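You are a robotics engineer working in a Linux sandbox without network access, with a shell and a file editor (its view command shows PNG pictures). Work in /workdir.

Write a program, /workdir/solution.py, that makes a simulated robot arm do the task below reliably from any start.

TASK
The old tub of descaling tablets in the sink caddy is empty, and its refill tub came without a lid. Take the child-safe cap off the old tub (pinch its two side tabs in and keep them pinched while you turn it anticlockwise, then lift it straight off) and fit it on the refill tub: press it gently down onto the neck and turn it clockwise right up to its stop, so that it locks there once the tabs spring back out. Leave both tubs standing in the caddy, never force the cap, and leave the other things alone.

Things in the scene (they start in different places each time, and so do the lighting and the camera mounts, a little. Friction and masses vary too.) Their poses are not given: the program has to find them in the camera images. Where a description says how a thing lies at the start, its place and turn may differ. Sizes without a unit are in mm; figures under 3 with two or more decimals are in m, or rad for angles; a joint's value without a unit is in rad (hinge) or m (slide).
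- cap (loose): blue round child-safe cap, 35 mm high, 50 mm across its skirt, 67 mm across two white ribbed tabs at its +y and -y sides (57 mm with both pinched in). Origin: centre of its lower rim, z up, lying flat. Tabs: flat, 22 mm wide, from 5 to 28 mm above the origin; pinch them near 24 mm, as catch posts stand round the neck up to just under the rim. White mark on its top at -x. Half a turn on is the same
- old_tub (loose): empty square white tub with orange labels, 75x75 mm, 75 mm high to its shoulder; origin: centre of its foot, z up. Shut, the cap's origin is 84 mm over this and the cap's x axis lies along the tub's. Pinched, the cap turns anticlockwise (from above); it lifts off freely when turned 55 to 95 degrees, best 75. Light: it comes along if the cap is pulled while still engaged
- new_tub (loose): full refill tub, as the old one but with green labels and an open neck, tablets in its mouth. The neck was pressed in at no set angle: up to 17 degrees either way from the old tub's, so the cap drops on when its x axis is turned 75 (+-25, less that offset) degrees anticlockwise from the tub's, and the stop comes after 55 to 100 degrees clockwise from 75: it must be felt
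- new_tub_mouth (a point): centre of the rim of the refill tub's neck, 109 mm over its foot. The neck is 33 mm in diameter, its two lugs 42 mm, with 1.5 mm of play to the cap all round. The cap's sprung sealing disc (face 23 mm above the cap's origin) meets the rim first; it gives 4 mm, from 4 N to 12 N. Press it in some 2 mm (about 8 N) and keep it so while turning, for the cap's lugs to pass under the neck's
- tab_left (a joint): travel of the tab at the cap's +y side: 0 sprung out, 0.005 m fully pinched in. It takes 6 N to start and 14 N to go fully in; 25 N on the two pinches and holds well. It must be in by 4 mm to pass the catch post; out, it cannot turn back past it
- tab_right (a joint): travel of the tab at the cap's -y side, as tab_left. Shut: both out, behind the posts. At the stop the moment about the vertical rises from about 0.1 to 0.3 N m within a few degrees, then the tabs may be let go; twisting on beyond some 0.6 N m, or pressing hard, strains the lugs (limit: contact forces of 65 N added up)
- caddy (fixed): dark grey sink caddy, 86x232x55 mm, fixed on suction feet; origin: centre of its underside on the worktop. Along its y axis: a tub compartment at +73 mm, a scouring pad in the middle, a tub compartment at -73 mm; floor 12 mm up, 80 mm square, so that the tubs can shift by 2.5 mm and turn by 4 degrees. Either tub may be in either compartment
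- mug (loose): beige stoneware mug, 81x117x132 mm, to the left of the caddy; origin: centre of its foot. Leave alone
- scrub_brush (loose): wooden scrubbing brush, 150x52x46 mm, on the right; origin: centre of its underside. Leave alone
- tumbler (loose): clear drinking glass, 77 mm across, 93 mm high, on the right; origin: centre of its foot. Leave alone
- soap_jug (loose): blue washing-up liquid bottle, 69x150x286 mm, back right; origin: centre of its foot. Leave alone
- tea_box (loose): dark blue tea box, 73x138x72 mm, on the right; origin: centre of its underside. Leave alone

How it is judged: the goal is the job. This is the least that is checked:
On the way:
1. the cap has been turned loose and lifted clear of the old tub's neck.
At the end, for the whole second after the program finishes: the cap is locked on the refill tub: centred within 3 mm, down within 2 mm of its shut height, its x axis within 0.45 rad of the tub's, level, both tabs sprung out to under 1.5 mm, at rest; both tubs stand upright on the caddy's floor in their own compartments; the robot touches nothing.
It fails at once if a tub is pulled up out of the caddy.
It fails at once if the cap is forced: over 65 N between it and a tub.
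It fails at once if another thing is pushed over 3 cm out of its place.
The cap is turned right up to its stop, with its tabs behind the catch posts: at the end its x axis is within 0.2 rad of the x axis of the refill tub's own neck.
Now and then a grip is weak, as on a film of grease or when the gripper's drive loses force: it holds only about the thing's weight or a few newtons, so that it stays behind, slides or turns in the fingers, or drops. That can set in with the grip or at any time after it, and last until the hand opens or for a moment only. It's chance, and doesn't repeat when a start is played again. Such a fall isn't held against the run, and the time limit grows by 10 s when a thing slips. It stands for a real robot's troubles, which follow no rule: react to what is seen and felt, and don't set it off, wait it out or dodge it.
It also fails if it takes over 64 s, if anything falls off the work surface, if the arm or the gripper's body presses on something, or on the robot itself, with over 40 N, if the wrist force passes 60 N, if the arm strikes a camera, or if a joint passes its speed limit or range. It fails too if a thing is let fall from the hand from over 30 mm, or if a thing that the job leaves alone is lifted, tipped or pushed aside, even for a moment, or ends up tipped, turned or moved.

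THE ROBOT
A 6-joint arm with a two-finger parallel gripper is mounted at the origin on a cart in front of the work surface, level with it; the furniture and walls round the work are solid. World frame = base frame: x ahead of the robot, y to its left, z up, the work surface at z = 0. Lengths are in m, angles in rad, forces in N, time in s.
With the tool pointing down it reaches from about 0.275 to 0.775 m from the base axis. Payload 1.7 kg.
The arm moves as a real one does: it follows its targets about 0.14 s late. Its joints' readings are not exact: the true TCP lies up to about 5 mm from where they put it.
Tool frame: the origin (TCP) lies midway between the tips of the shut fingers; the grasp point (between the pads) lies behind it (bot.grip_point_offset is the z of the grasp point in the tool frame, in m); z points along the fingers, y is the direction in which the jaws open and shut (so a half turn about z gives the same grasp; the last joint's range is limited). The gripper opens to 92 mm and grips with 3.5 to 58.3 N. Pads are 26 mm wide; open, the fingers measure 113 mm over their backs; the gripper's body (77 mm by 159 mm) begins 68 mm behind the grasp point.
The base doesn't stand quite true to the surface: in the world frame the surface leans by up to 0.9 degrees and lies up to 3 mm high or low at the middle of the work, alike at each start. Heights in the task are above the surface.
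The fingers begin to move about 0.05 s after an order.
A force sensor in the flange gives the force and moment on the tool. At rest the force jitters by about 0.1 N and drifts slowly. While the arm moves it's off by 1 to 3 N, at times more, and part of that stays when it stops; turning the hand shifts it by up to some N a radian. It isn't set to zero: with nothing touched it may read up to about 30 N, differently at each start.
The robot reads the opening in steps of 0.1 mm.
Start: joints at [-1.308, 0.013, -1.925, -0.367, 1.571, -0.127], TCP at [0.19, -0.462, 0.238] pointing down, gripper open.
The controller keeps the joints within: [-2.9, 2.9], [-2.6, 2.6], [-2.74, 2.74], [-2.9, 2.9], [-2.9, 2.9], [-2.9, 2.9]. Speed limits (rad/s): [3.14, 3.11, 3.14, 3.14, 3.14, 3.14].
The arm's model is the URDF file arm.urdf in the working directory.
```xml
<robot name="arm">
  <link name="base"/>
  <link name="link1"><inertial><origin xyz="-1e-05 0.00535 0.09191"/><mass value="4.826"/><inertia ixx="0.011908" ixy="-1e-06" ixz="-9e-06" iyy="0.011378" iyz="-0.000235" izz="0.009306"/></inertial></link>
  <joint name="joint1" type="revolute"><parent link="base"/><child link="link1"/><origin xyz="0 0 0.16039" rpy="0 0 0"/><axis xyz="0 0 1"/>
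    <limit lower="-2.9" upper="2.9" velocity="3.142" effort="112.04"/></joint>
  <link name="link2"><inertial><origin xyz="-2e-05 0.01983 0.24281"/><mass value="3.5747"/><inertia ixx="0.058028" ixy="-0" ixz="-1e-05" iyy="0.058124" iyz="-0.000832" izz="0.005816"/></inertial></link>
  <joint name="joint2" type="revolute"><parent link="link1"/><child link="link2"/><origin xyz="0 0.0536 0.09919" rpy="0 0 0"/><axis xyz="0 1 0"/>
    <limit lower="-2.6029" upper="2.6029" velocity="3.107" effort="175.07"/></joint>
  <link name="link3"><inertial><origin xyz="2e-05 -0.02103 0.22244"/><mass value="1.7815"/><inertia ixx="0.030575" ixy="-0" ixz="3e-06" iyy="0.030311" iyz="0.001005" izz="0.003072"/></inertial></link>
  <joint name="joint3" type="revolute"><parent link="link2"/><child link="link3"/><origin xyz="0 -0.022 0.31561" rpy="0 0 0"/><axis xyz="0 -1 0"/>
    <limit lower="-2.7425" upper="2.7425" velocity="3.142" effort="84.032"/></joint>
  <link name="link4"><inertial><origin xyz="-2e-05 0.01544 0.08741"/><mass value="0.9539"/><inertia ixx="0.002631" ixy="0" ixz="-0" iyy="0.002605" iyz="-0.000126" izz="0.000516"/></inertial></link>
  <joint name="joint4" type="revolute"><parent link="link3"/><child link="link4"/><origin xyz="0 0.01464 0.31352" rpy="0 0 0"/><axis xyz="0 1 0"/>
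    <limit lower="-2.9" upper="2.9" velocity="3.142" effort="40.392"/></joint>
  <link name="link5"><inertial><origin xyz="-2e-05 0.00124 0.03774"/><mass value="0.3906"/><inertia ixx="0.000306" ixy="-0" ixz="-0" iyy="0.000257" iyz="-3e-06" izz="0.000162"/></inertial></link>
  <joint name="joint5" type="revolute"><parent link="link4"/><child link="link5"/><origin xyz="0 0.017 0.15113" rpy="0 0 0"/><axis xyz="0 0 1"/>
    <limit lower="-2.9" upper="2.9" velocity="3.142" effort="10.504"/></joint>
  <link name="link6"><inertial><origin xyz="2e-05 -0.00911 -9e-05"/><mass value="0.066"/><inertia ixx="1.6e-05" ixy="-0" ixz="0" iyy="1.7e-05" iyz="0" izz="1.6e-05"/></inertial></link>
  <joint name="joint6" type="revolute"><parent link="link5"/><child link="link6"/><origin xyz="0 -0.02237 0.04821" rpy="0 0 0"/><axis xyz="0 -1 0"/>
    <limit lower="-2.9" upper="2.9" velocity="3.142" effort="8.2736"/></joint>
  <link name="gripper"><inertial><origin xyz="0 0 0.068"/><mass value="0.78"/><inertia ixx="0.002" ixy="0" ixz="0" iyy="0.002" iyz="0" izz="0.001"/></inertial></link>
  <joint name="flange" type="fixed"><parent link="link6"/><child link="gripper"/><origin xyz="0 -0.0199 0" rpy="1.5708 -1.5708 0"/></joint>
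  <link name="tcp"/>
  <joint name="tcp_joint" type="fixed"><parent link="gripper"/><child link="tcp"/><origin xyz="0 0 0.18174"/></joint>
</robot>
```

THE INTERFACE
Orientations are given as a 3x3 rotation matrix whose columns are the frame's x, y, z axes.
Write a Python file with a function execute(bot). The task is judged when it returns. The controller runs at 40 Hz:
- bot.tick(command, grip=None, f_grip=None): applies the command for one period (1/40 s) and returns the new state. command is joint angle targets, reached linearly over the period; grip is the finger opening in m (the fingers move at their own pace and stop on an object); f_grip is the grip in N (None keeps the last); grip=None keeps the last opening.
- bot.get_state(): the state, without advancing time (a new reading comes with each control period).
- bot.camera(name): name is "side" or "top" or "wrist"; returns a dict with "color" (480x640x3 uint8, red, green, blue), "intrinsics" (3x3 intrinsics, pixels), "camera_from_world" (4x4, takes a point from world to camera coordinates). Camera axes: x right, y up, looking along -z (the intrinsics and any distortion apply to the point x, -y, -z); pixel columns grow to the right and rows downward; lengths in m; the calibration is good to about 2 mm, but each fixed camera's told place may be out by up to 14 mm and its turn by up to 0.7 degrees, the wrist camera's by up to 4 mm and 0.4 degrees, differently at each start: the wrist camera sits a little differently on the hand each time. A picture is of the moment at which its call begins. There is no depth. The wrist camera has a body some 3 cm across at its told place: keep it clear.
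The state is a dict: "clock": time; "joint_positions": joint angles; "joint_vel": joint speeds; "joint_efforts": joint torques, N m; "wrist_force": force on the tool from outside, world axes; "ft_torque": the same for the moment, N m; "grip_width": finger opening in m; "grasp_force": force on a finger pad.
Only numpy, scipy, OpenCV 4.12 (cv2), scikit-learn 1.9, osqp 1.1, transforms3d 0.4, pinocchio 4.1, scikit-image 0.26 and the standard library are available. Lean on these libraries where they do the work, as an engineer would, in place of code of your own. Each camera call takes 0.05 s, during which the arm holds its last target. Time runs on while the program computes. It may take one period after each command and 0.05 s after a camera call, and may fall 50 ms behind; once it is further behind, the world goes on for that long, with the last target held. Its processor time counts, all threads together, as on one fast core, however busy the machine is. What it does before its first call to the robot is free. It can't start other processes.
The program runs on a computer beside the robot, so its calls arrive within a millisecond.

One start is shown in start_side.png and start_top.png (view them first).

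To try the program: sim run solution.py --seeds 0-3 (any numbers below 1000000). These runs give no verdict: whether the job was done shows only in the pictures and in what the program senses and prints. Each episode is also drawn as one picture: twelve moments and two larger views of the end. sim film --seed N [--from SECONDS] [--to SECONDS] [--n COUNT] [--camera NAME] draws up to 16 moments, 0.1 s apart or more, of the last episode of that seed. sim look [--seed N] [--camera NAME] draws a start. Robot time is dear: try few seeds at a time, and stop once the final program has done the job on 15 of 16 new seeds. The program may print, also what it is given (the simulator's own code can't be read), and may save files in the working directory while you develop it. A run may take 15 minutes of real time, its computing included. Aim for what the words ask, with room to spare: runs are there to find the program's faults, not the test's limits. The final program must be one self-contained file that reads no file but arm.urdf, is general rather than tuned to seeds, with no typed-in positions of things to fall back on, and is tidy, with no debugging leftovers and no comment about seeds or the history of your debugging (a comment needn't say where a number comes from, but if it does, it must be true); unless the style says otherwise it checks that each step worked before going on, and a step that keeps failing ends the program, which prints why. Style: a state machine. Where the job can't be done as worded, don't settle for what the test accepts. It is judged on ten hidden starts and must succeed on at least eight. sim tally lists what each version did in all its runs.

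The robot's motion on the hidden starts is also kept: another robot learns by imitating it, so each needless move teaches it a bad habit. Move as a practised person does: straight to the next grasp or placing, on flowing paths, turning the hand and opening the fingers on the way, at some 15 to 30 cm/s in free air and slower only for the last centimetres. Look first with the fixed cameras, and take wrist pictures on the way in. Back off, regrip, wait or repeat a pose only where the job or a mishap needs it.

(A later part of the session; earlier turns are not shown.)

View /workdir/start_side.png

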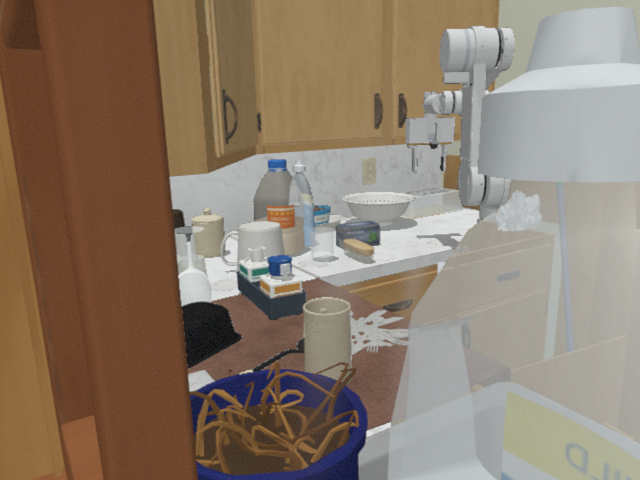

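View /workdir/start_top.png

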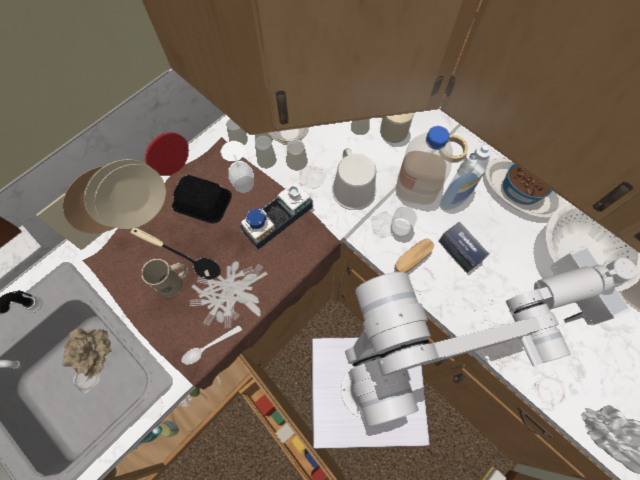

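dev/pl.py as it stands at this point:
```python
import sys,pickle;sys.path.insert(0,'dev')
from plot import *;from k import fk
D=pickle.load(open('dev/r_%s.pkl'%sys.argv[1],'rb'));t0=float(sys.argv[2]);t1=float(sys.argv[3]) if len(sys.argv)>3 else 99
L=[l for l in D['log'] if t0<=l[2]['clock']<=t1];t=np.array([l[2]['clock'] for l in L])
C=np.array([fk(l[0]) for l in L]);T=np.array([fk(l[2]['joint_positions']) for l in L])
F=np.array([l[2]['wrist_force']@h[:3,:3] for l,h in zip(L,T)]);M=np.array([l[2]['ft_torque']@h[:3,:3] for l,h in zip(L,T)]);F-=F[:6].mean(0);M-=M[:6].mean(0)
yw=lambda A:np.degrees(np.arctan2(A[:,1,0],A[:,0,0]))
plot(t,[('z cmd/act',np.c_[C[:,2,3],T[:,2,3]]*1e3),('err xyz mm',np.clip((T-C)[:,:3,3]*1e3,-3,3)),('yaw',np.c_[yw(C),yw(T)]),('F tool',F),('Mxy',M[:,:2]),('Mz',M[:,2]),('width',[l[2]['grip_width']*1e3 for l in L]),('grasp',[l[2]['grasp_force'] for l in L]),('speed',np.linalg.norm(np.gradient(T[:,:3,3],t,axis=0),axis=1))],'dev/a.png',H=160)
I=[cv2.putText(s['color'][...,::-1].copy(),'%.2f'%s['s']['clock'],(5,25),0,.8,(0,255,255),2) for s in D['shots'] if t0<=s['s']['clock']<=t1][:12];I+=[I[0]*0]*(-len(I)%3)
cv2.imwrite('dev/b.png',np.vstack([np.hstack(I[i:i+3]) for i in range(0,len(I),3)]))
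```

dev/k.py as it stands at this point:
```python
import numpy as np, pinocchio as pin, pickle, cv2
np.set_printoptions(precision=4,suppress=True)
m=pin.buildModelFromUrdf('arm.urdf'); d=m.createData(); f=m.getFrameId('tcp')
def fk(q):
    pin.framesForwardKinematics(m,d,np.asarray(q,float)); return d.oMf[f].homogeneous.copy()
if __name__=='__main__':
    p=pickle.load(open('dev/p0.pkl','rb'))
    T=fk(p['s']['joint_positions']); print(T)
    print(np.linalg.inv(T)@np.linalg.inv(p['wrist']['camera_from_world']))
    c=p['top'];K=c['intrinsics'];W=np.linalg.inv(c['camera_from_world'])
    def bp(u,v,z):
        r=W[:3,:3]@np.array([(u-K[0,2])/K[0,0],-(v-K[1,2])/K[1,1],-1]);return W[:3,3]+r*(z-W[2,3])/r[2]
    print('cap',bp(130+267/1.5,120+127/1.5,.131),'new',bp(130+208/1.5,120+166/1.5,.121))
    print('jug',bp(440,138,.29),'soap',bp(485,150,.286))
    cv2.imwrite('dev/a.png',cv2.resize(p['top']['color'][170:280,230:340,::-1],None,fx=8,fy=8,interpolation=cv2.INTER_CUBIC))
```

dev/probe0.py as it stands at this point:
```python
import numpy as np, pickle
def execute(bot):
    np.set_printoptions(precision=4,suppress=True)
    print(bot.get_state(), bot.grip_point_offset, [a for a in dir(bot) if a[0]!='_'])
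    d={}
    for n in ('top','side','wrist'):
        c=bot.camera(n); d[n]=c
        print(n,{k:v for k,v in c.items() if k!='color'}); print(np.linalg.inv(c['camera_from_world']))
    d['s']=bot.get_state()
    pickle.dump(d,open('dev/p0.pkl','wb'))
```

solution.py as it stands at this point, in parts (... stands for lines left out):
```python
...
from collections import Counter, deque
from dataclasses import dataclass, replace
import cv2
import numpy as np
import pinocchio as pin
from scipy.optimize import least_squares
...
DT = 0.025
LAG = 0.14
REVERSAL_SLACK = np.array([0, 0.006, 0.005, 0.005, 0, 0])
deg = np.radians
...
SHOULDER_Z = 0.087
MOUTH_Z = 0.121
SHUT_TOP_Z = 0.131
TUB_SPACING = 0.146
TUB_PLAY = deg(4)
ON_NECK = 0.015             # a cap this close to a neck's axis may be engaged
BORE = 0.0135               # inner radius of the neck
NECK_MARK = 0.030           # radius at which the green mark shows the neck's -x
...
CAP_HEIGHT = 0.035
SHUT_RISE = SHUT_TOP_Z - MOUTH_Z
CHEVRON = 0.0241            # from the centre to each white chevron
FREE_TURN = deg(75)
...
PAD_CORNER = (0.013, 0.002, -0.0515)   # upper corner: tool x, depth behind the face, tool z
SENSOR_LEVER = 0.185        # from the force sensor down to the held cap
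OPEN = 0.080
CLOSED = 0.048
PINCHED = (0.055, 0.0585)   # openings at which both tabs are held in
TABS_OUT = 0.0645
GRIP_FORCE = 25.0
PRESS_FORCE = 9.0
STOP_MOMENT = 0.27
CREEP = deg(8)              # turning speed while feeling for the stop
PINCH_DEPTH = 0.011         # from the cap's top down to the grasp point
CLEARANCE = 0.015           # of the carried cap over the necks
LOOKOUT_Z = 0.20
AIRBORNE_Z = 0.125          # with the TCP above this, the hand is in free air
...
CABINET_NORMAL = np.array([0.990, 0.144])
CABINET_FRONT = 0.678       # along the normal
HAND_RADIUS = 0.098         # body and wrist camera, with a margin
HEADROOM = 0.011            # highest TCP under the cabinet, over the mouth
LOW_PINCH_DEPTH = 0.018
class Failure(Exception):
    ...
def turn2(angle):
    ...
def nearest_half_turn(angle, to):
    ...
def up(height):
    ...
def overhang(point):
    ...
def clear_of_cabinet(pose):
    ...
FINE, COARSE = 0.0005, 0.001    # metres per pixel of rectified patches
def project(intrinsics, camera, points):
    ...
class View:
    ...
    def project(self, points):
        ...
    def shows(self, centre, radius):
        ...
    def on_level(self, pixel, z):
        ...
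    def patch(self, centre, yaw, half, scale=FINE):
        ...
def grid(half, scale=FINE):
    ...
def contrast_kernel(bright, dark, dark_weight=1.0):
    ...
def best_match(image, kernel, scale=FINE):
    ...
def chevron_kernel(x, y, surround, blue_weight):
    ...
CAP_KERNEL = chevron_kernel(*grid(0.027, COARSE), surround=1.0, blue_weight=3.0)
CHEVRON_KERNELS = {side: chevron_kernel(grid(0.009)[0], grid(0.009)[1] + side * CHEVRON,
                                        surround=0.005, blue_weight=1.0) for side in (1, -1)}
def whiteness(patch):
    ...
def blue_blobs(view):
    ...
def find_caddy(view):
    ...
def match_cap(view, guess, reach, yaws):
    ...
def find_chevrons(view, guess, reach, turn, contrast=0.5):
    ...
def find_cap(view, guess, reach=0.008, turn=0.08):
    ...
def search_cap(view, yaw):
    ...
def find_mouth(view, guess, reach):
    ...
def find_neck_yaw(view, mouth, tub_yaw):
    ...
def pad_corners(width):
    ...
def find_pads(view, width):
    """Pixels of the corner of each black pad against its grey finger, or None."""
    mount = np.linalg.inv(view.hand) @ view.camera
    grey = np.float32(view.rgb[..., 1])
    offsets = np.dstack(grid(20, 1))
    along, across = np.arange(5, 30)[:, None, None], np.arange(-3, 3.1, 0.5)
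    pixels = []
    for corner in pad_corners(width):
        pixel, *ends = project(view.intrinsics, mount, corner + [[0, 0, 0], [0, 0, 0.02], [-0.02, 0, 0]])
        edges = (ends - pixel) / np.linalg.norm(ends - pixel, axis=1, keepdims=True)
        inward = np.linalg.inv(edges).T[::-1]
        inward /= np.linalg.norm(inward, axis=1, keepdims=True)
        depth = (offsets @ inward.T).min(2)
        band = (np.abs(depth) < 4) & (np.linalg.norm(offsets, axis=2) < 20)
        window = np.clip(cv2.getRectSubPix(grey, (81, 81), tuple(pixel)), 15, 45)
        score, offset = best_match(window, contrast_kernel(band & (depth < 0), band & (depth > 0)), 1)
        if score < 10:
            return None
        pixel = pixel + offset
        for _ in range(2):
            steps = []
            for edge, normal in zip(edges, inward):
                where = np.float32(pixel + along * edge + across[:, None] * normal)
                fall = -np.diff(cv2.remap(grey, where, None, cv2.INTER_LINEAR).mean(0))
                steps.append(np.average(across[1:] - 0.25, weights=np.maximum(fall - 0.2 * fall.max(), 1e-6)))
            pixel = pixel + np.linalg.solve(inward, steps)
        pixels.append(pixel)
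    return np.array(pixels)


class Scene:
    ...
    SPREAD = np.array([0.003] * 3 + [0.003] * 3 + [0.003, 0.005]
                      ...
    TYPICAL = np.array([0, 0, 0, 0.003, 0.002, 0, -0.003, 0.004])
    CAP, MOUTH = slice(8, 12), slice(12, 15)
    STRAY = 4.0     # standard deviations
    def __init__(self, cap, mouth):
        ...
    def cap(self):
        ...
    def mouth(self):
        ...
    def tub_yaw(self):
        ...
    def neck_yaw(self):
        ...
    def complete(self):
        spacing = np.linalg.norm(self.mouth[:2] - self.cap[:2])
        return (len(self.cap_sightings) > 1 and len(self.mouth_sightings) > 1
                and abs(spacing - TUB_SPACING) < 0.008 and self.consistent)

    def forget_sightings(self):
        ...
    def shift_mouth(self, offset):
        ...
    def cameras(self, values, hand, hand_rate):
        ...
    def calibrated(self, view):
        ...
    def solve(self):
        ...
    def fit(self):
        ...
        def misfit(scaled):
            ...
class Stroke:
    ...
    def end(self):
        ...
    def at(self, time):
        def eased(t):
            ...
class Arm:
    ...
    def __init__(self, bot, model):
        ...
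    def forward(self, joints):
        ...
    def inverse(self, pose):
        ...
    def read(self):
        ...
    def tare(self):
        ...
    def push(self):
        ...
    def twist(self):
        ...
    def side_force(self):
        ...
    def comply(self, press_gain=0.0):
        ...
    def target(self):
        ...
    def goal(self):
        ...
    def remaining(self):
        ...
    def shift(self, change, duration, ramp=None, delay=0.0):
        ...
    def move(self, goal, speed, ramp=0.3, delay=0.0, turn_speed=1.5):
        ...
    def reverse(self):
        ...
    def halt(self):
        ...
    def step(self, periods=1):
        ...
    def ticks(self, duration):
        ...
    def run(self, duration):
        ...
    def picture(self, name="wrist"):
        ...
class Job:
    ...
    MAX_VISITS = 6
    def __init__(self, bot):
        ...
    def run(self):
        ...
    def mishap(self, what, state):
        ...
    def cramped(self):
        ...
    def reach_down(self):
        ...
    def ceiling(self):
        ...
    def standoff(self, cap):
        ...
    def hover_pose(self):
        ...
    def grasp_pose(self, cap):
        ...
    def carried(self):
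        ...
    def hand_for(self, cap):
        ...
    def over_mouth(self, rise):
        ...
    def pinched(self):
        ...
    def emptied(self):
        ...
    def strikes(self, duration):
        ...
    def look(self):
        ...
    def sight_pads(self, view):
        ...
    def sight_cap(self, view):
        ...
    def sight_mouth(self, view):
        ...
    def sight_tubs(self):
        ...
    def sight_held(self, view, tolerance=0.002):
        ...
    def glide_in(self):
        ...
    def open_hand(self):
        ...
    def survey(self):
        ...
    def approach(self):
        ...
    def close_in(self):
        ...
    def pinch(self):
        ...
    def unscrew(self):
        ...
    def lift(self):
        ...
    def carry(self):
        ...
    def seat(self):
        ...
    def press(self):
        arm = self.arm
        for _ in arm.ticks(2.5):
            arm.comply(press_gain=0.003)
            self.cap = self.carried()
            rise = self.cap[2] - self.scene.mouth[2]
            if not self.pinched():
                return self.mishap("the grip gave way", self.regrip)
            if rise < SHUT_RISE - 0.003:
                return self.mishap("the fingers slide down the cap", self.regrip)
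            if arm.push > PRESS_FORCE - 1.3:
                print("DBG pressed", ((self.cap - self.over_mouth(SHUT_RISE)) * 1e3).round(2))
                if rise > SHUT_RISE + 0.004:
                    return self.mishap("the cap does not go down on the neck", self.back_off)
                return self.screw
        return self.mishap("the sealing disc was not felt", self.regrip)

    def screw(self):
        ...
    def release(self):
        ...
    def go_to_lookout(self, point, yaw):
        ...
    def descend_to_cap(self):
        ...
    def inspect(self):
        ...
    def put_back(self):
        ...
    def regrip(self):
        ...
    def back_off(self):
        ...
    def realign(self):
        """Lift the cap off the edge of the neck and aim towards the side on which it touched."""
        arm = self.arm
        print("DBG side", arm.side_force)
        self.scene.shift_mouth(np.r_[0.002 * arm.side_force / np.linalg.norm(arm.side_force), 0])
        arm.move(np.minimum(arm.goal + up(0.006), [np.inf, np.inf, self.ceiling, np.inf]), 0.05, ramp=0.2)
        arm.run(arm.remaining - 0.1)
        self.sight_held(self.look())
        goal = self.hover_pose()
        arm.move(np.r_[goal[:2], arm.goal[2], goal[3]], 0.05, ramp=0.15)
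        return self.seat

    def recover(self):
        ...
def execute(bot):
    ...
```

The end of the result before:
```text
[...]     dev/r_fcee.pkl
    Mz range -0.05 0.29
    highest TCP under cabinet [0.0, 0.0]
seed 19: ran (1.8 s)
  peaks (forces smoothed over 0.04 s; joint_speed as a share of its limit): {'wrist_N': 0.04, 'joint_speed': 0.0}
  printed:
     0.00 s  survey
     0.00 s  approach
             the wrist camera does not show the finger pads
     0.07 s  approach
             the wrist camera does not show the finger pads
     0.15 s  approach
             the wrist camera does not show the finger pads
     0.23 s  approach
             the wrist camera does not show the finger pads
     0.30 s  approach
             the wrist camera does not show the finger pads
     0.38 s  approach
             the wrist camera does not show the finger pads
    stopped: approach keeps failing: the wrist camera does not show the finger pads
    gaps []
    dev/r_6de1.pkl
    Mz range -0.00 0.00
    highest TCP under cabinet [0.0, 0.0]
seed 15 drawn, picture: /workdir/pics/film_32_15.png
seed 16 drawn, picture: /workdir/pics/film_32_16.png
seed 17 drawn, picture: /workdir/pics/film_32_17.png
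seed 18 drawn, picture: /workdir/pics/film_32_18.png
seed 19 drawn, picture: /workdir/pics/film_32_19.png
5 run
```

```bash
cd /workdir; python - <<'E'
import pickle,cv2,numpy as np
s=pickle.load(open('dev/r_6de1.pkl','rb'))['shots'][1]['color'];print(s[325,222],s[345,195],s[345,480],s[325,450]);cv2.imwrite('dev/c.png',cv2.resize(s[200:,80:580,::-1],None,fx=3,fy=3))
E
python dev/pl.py 0940 2.5
```

View /workdir/dev/c.png

View /workdir/dev/a.png

View /workdir/dev/b.png

```text
[46 46 45] [57 57 56] [53 55 55] [0 2 2]
```

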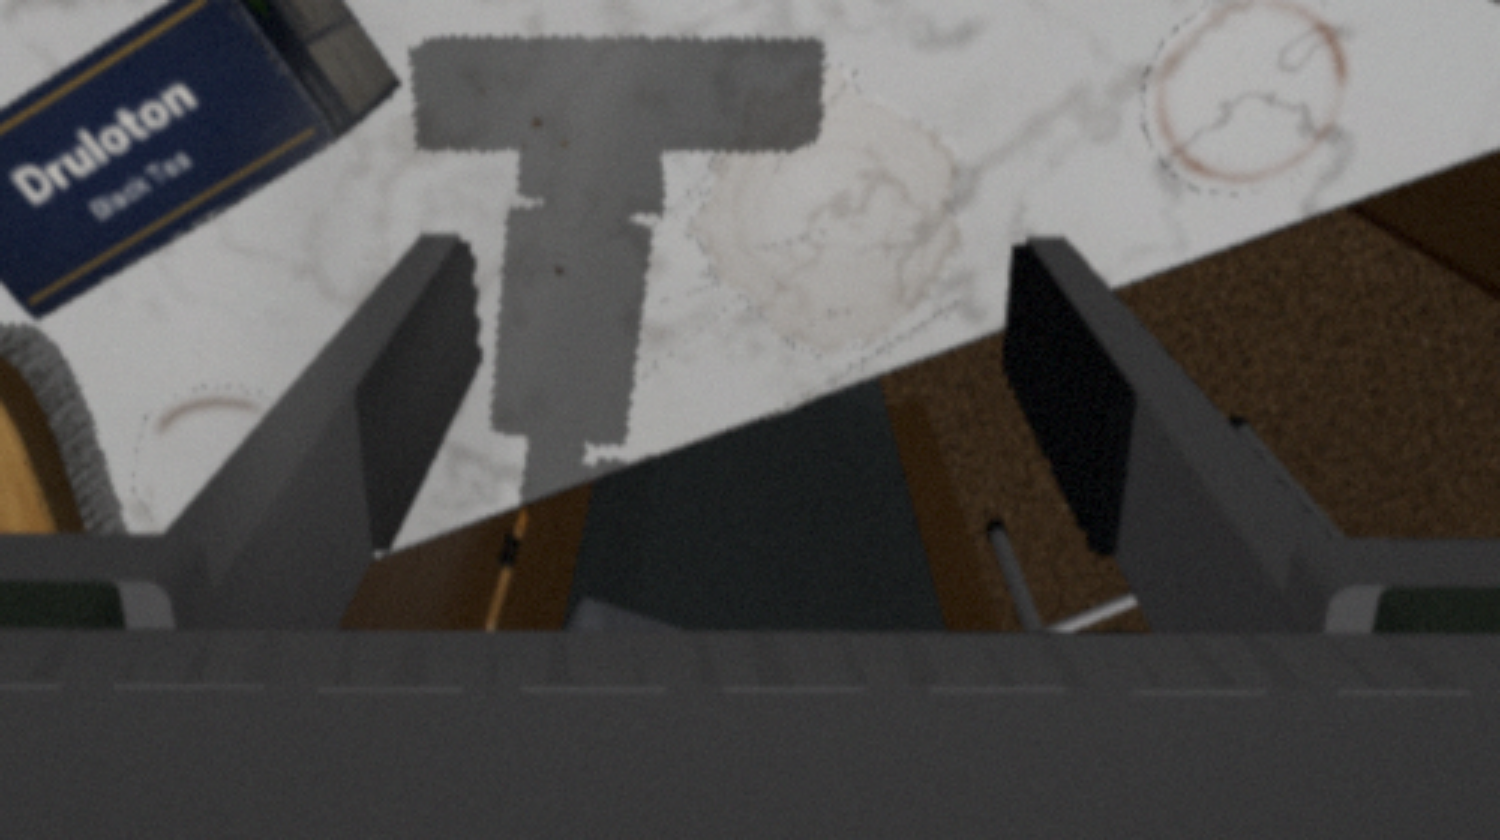

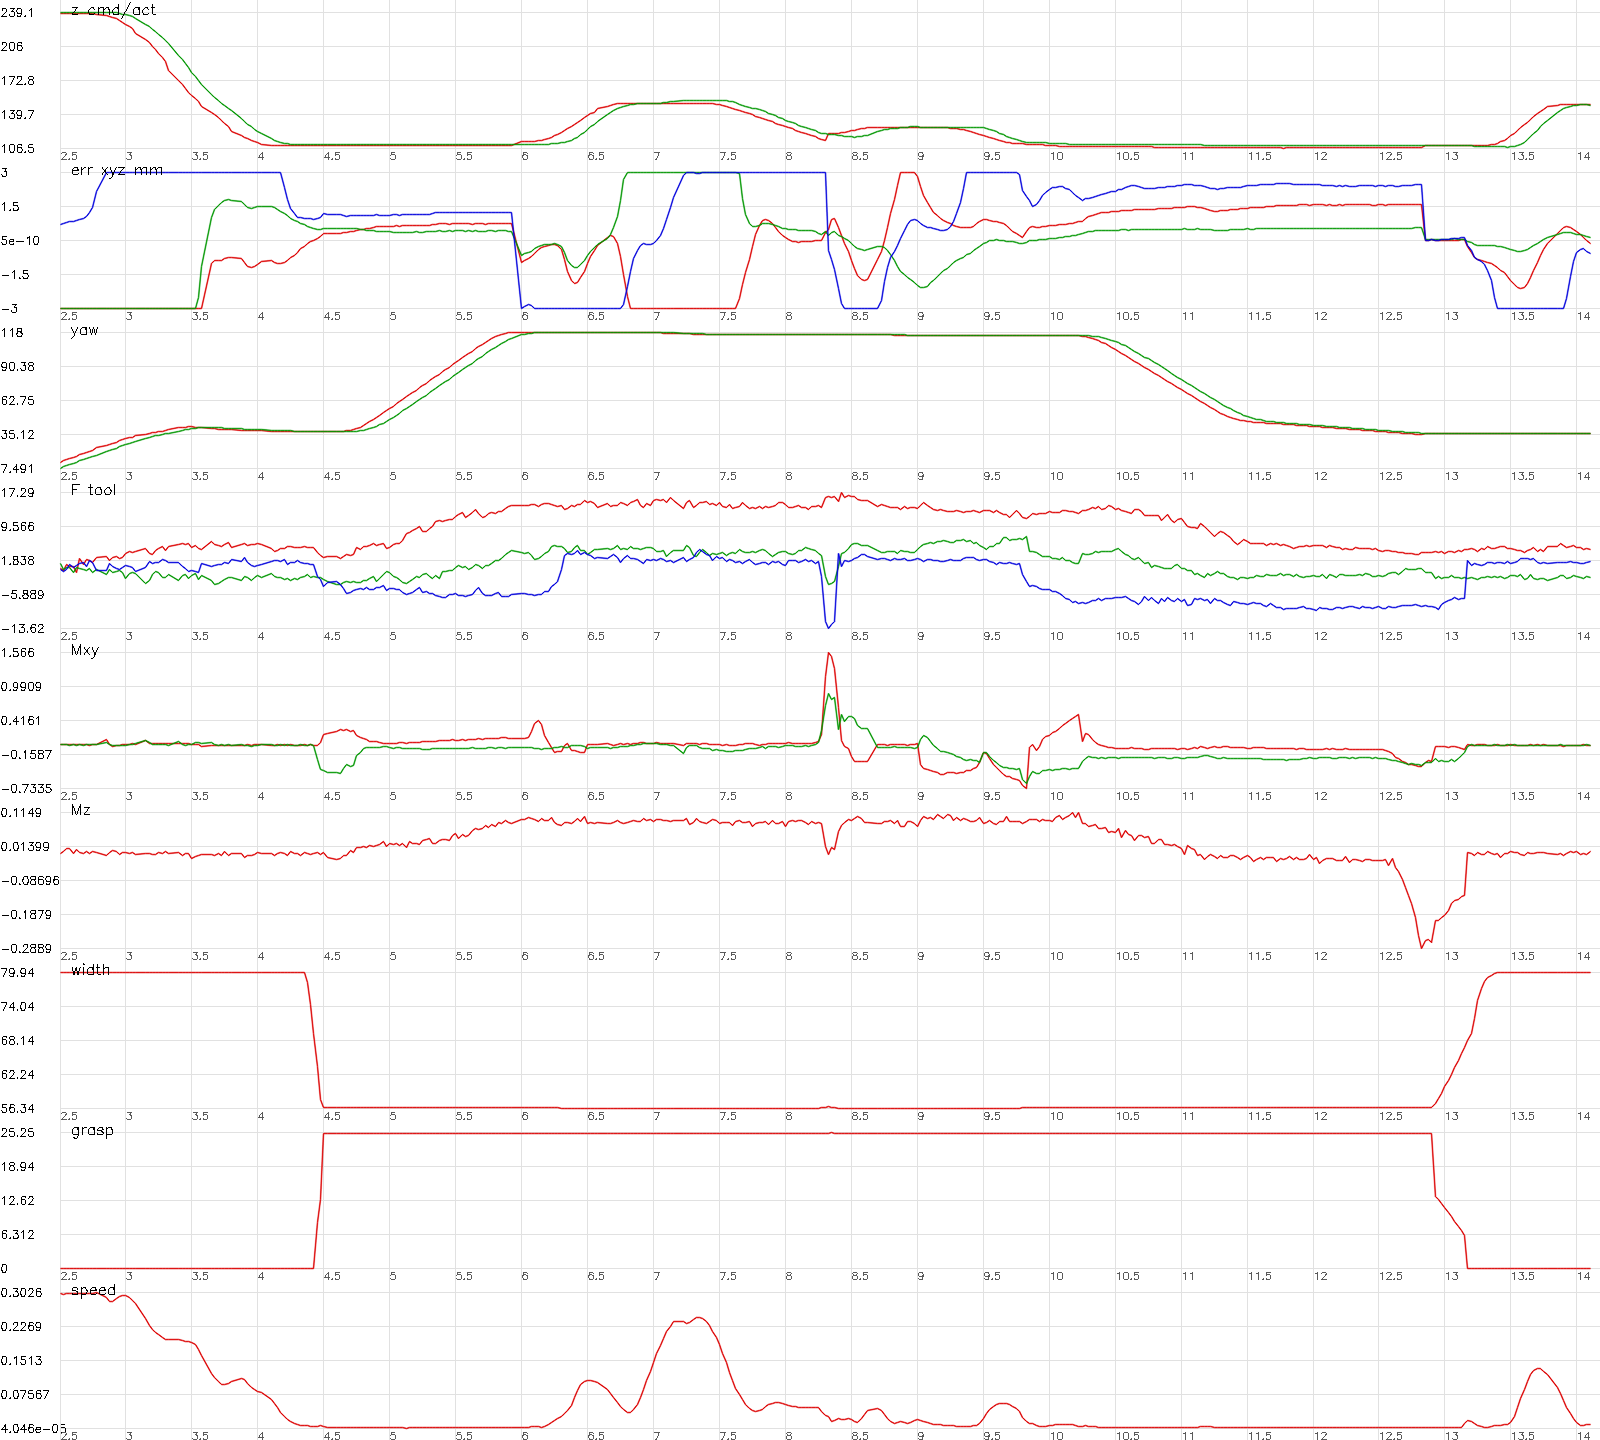

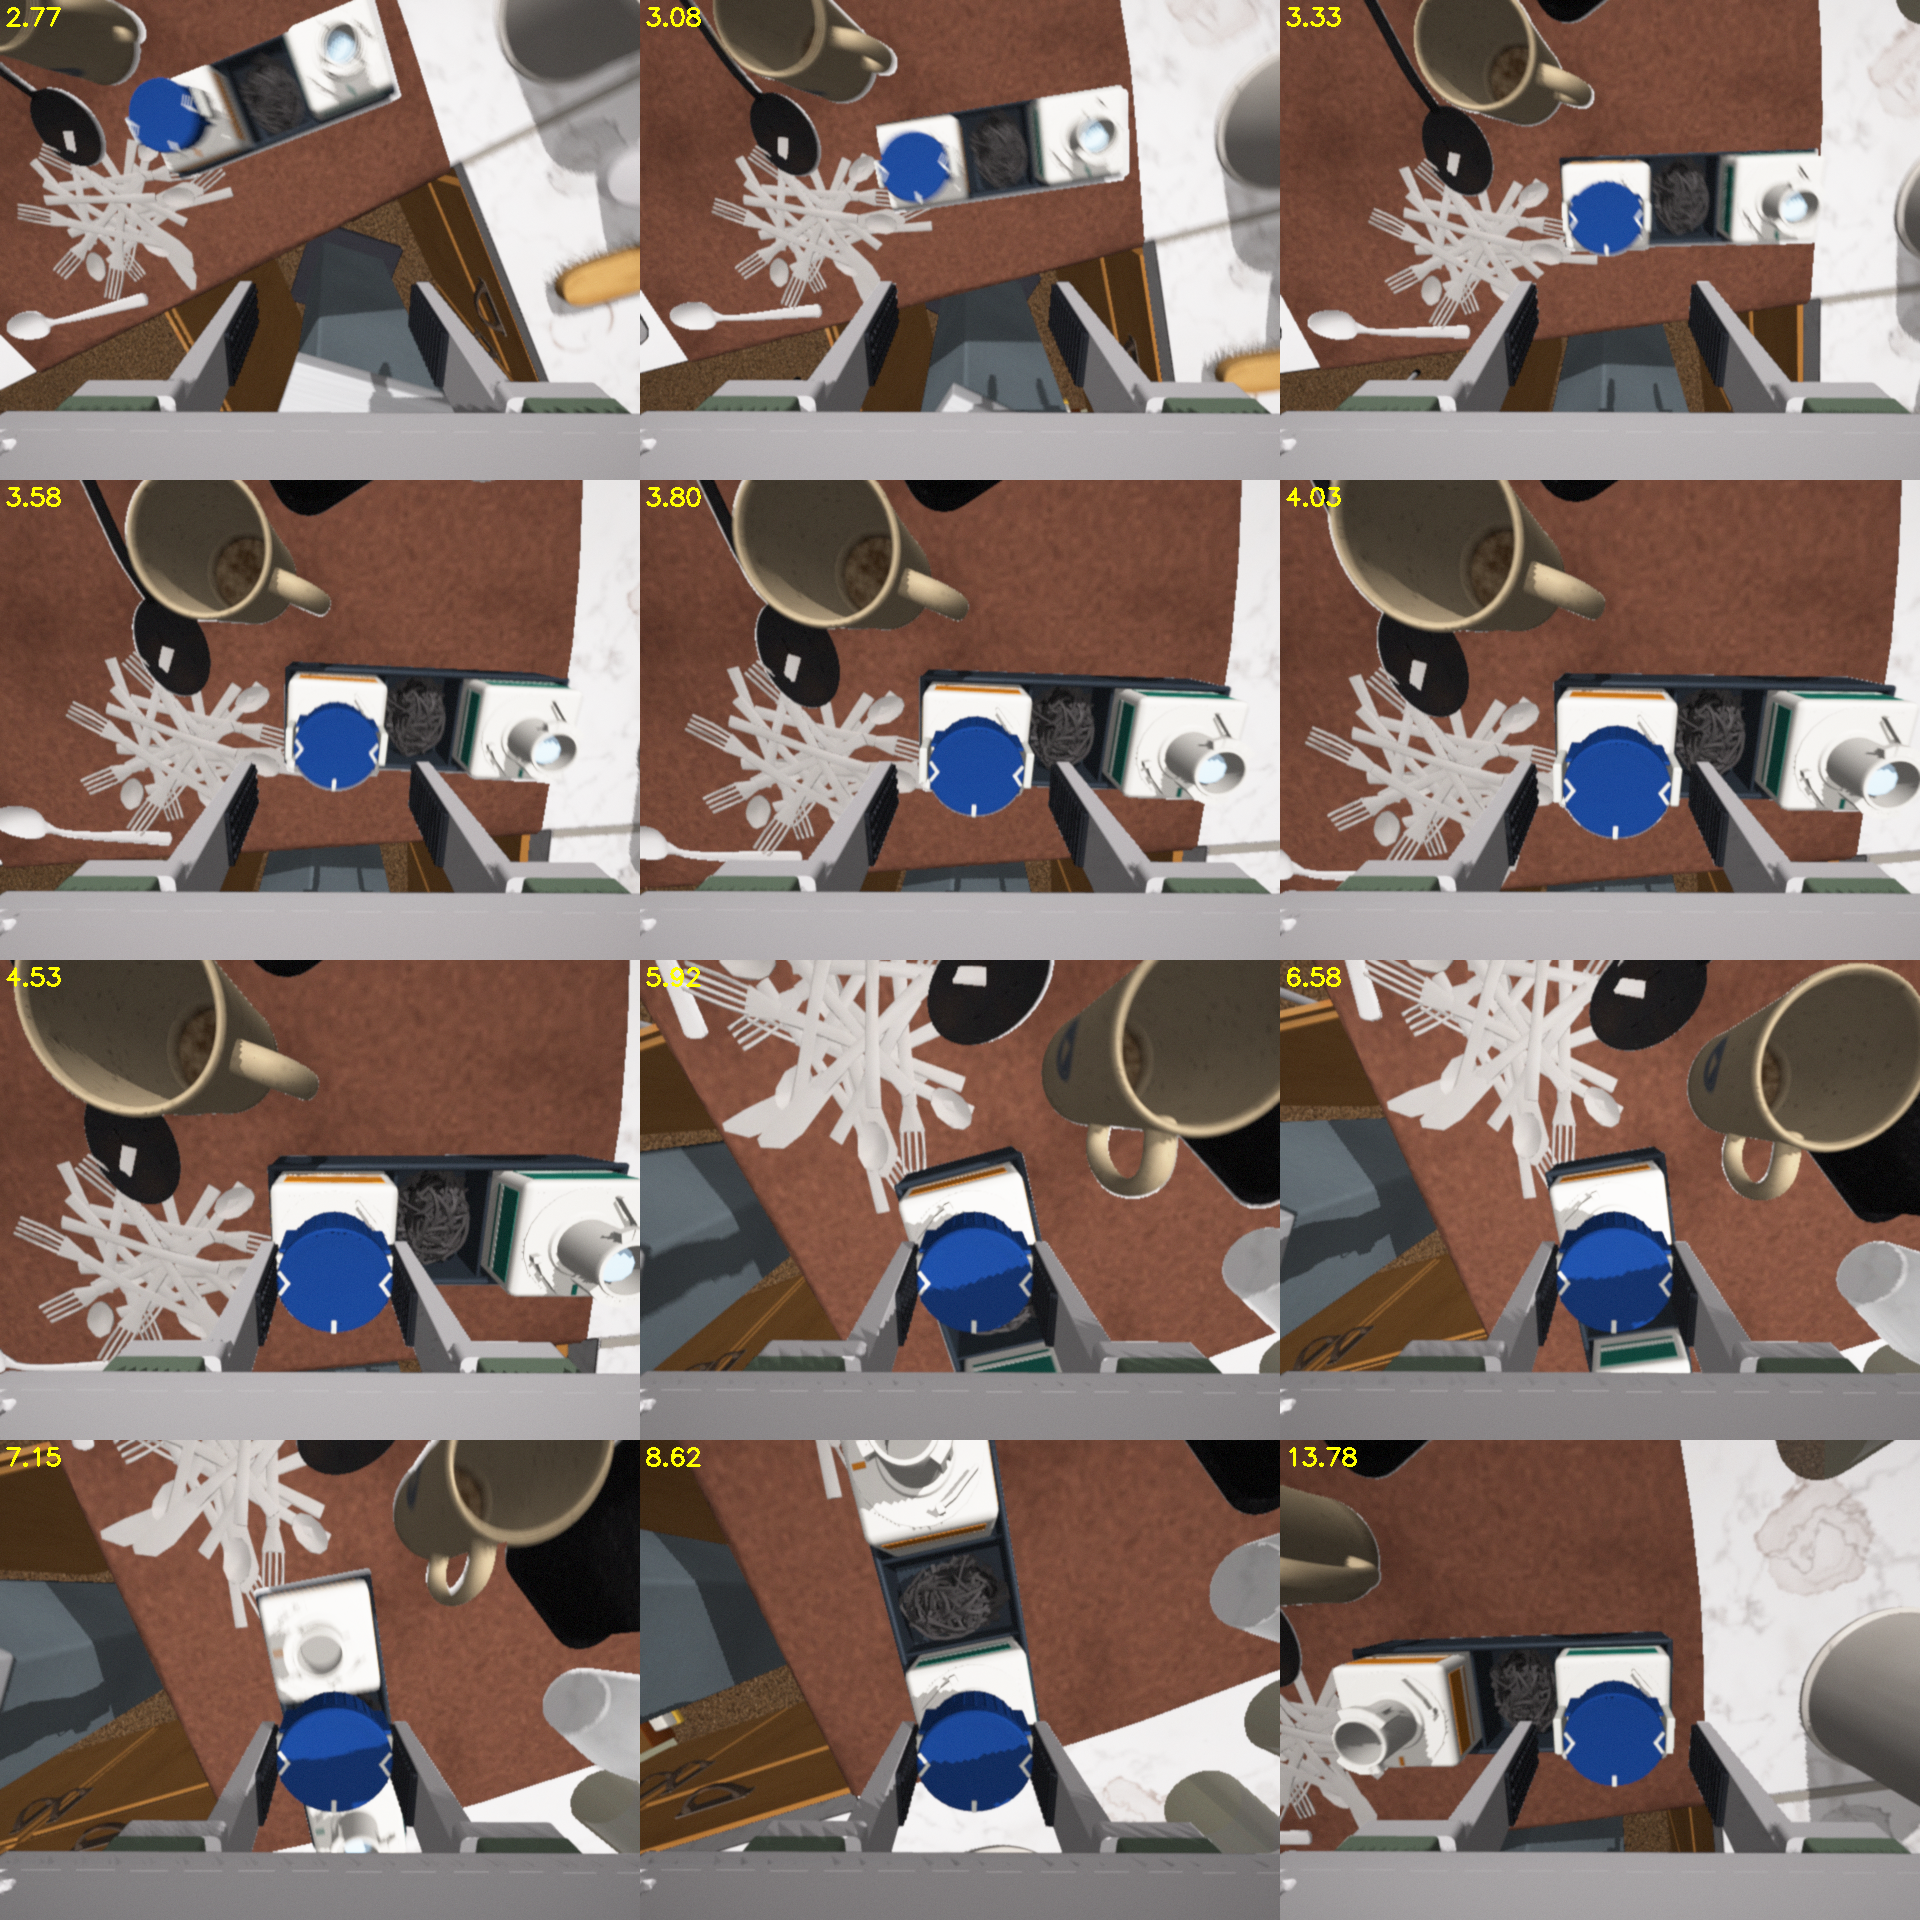

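```bash
cd /workdir; python - <<'E'
s=open('solution.py').read()
def rep(a,b):
    global s
    assert s.count(a)==1,(s.count(a),a);s=s.replace(a,b)
def between(a,b,new):
    global s
    i=s.index(a);j=s.index(b,i);s=s[:i]+new+s[j:]
between("        depth = (offsets @","        pixel = pixel + offset",'''        depth = offsets @ inward.T
        on_edge = np.maximum(1 - np.abs(depth.min(2)), 0) * (np.linalg.norm(offsets, axis=2) < 20)
        kernel = np.float32(-inward[depth.argmin(2)] * on_edge[..., None] / on_edge.sum())
        window = cv2.GaussianBlur(cv2.getRectSubPix(grey, (81, 81), tuple(pixel)), (0, 0), 1.0)
        slope = np.dstack(np.gradient(window)[::-1])
        score, offset = best_match(slope / (np.linalg.norm(slope, axis=2, keepdims=True) + 2), kernel, 1)
        print("DBGP %.2f" % score, end=" ")
        if score < 0.35:
            return None
''')
rep("0.002 * arm.side_force","0.0015 * arm.side_force");rep("arm.goal + up(0.006)","arm.goal + up(0.004)")
rep("""                return self.screw
""","""                self.scene.shift_mouth(np.r_[self.cap[:2] - self.scene.mouth[:2], 0])
                return self.screw
""")
rep("""        return (len(self.cap_sightings) > 1 and len(self.mouth_sightings) > 1
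""","""        return (len(self.cap_sightings) > 1 and len(self.mouth_sightings) + len(self.neck_yaws) > 1
""")
open('solution.py','w').write(s)
E
for s in $(seq 0 79); do p=$(sim look --seed $s --camera wrist | awk '{print $2}'); mv $p dev/wr_$s.png; done
cat > dev/t16.py <<'E'
import sys,pickle,io,contextlib;sys.path.insert(0,'dev');sys.path.insert(0,'.')
import solution as S,numpy as np,cv2
from k import fk
D=pickle.load(open('dev/p0.pkl','rb'));c=D['wrist'];T=fk(D['s']['joint_positions'])
for s in range(80):
    v=S.View(cv2.imread(f'dev/wr_{s}.png')[...,::-1].copy(),c['intrinsics'],np.linalg.inv(c['camera_from_world']),T,0*T);p=S.find_pads(v,.092)
    print(s,None if p is None else (p.mean(0).round(1),(p[0]-p[1]).round(1)),end='\n' if s%2 else '   |   ')
E
python dev/t16.py | sed 's/DBGP //g; s/array//g'; python dev/bench.py 0940 a9bb fcee 50b0 40dd
```

View /workdir/dev/a.png

```text
0.84 0.84 0 (([336.9, 334.1]), ([262.6,   0. ]))   |   0.82 0.84 1 (([326.4, 331.8]), ([262. ,  -1.2]))
0.79 0.80 2 (([334.8, 333.4]), ([259.,   1.]))   |   0.84 0.85 3 (([334. , 329.7]), ([264.8,  -0.1]))
0.75 0.74 4 (([333.4, 321.6]), ([255.9,  -0.7]))   |   0.78 0.77 5 (([335.9, 319.3]), ([259.5,   0.8]))
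0.77 0.78 6 (([337. , 331.9]), ([267.3,   0.2]))   |   0.77 0.78 7 (([330.6, 329.4]), ([263.4,  -1. ]))
0.79 0.80 8 (([329.8, 330.8]), ([262.6,   0.4]))   |   0.74 0.73 9 (([337.7, 329.2]), ([263.8,   0.8]))
0.83 0.84 10 (([326.9, 330.2]), ([256.4,  -1.4]))   |   0.81 0.82 11 (([336.2, 332.8]), ([257.4,   1. ]))
0.81 0.80 12 (([332.9, 328.4]), ([267.1,   0.3]))   |   0.84 0.82 13 (([338.9, 330.5]), ([265. ,   1.4]))
0.76 0.79 14 (([336. , 332.4]), ([262.1,   0.4]))   |   0.75 0.72 15 (([324. , 329.4]), ([267.1,  -1.3]))
0.75 0.74 16 (([331.8, 335. ]), ([264.8,   0.7]))   |   0.81 0.82 17 (([331.9, 325.9]), ([267.8,   0.9]))
0.82 0.83 18 (([335.2, 336.8]), ([265.6,   1.1]))   |   0.83 0.75 19 (([328. , 329.8]), ([261. ,   0.5]))
0.84 0.90 20 (([334.2, 328.8]), ([264.8,  -1.6]))   |   0.80 0.77 21 (([333.8, 325.9]), ([264.3,  -0.1]))
0.78 0.79 22 (([334.7, 329. ]), ([258.3,  -0.3]))   |   0.83 0.84 23 (([334.6, 334.4]), ([267.6,   0.9]))
0.76 0.75 24 (([325.6, 318.9]), ([260.5,  -1.5]))   |   0.88 0.83 25 (([326.9, 332.1]), ([261.2,  -0.3]))
0.81 0.83 26 (([331.4, 335.8]), ([261.8,   0.2]))   |   0.80 0.82 27 (([339.5, 325.1]), ([258.9,   1. ]))
0.83 0.82 28 (([328.8, 321.8]), ([259.4,   0.2]))   |   0.81 0.81 29 (([334.5, 335.1]), ([264.2,  -0.8]))
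0.83 0.85 30 (([333.6, 329.9]), ([257.3,  -0.6]))   |   0.80 0.79 31 (([341. , 323.5]), ([263.6,   2.9]))
0.77 0.78 32 (([332.3, 329.2]), ([265.1,   0.9]))   |   0.77 0.83 33 (([333.9, 318.3]), ([262.1,   0.4]))
0.81 0.82 34 (([329.2, 333.6]), ([261.3,  -0.6]))   |   0.78 0.77 35 (([335.3, 329.2]), ([255. ,  -0.2]))
0.80 0.81 36 (([337.2, 324.3]), ([257.9,   0.6]))   |   0.77 0.78 37 (([330.7, 326.5]), ([255.8,   0. ]))
0.75 0.76 38 (([335.4, 333.5]), ([262.9,   0.9]))   |   0.79 0.80 39 (([338.1, 324.3]), ([262.2,   0.8]))
0.82 0.83 40 (([326.4, 325.3]), ([255.3,  -1.5]))   |   0.83 0.84 41 (([333.5, 327.2]), ([268.7,   0.4]))
0.77 0.76 42 (([329.2, 329. ]), ([261.8,  -0.9]))   |   0.77 0.79 43 (([333.3, 322.5]), ([264.5,   0.5]))
0.86 0.84 44 (([326.7, 331.9]), ([266.8,   0.4]))   |   0.81 0.82 45 (([332.7, 330.7]), ([258.2,   0.5]))
0.73 0.72 46 (([332.8, 322.2]), ([263.2,  -0.6]))   |   0.83 0.84 47 (([331.8, 321.1]), ([257.1,   0.3]))
0.81 0.81 48 (([327.2, 318.5]), ([260.6,   0.1]))   |   0.77 0.75 49 (([337.2, 324.4]), ([263.4,  -0.1]))
0.85 0.85 50 (([338.2, 327.9]), ([262.2,   1.5]))   |   0.78 0.80 51 (([330.2, 321.3]), ([255.5,  -0.5]))
0.85 0.87 52 (([332.3, 329.6]), ([254.3,  -0.2]))   |   0.81 0.80 53 (([331.8, 323.2]), ([258.4,   0.1]))
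0.81 0.83 54 (([328. , 324.3]), ([256.2,   0. ]))   |   0.77 0.77 55 (([331.2, 326.1]), ([267.8,  -0.5]))
0.85 0.80 56 (([336.5, 319.9]), ([260.2,   2. ]))   |   0.82 0.82 57 (([333.1, 326.7]), ([268.2,   0.6]))
0.79 0.78 58 (([329.7, 323.2]), ([263.1,  -2. ]))   |   0.77 0.80 59 (([330.9, 323.4]), ([260.6,  -0.6]))
0.81 0.83 60 (([339.3, 320.4]), ([261.4,   1.2]))   |   0.78 0.76 61 (([328.2, 330.2]), ([258.6,   0. ]))
0.76 0.77 62 (([331.3, 333.9]), ([262.6,   1.1]))   |   0.81 0.82 63 (([328., 328.]), ([259.5,  -0.7]))
0.74 0.73 64 (([330. , 322.8]), ([256.7,  -0.8]))   |   0.84 0.87 65 (([328.3, 331.9]), ([264.8,  -1.1]))
0.76 0.73 66 (([325. , 325.7]), ([259.5,  -1.3]))   |   0.81 0.81 67 (([339. , 332.1]), ([257.7,   0.8]))
0.84 0.83 68 (([333. , 327.8]), ([264.8,   0.8]))   |   0.76 0.73 69 (([335. , 320.5]), ([263.4,   0.9]))
0.78 0.84 70 (([324.8, 329.5]), ([264.2,  -0.6]))   |   0.79 0.81 71 (([333. , 330.4]), ([260.3,   0.3]))
0.84 0.84 72 (([335.3, 327.2]), ([267.9,  -0.1]))   |   0.80 0.81 73 (([331.1, 324.7]), ([263.6,   0.2]))
0.83 0.88 74 (([334. , 319.9]), ([257.6,  -0.3]))   |   0.80 0.80 75 (([328.6, 333.1]), ([258.5,  -0.3]))
0.91 0.84 76 (([328.1, 331.7]), ([263.3,   0.7]))   |   0.80 0.82 77 (([329.7, 331.2]), ([262.3,  -0.1]))
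0.77 0.76 78 (([340.1, 332.8]), ([259.3,   0.8]))   |   0.84 0.84 79 (([331.6, 331.8]), ([257. ,   0.7]))
0940 ---MM------    rx 2.6 -> 2.6 lag 7.9 [510.1 218.6 121.5] [ 0.1 -0.4 -0.3] [40.  40.9]
40dd -MMMMMM--M     rx 4.2 -> 4.8 lag -0.9 [403.6 317.9 121.4] [ 0.  -0.1  0. ] [26.8 27.4 27.6 27.3 27.  26.9 28.9]
50b0 MMMMM-----     rx 1.1 -> 1.6 lag -1.6 [564.4 173.9 122.1] [ 0.  -0.2 -0.1] [38.5 39.2 39.7 40.  40.4]
a9bb ---MMM----     rx 2.8 -> 3.5 lag 9.2 [464.3 180.5 122. ] [-0.2 -0.3 -0.8] [15.7 16.4 15.8]
fcee -MMMM-----     rx 2.9 -> 3.1 lag 5.2 [537.1 234.9 122. ] [ 0.1 -0.2 -0.2] [55.2 54.6 55.1 55.4]
```

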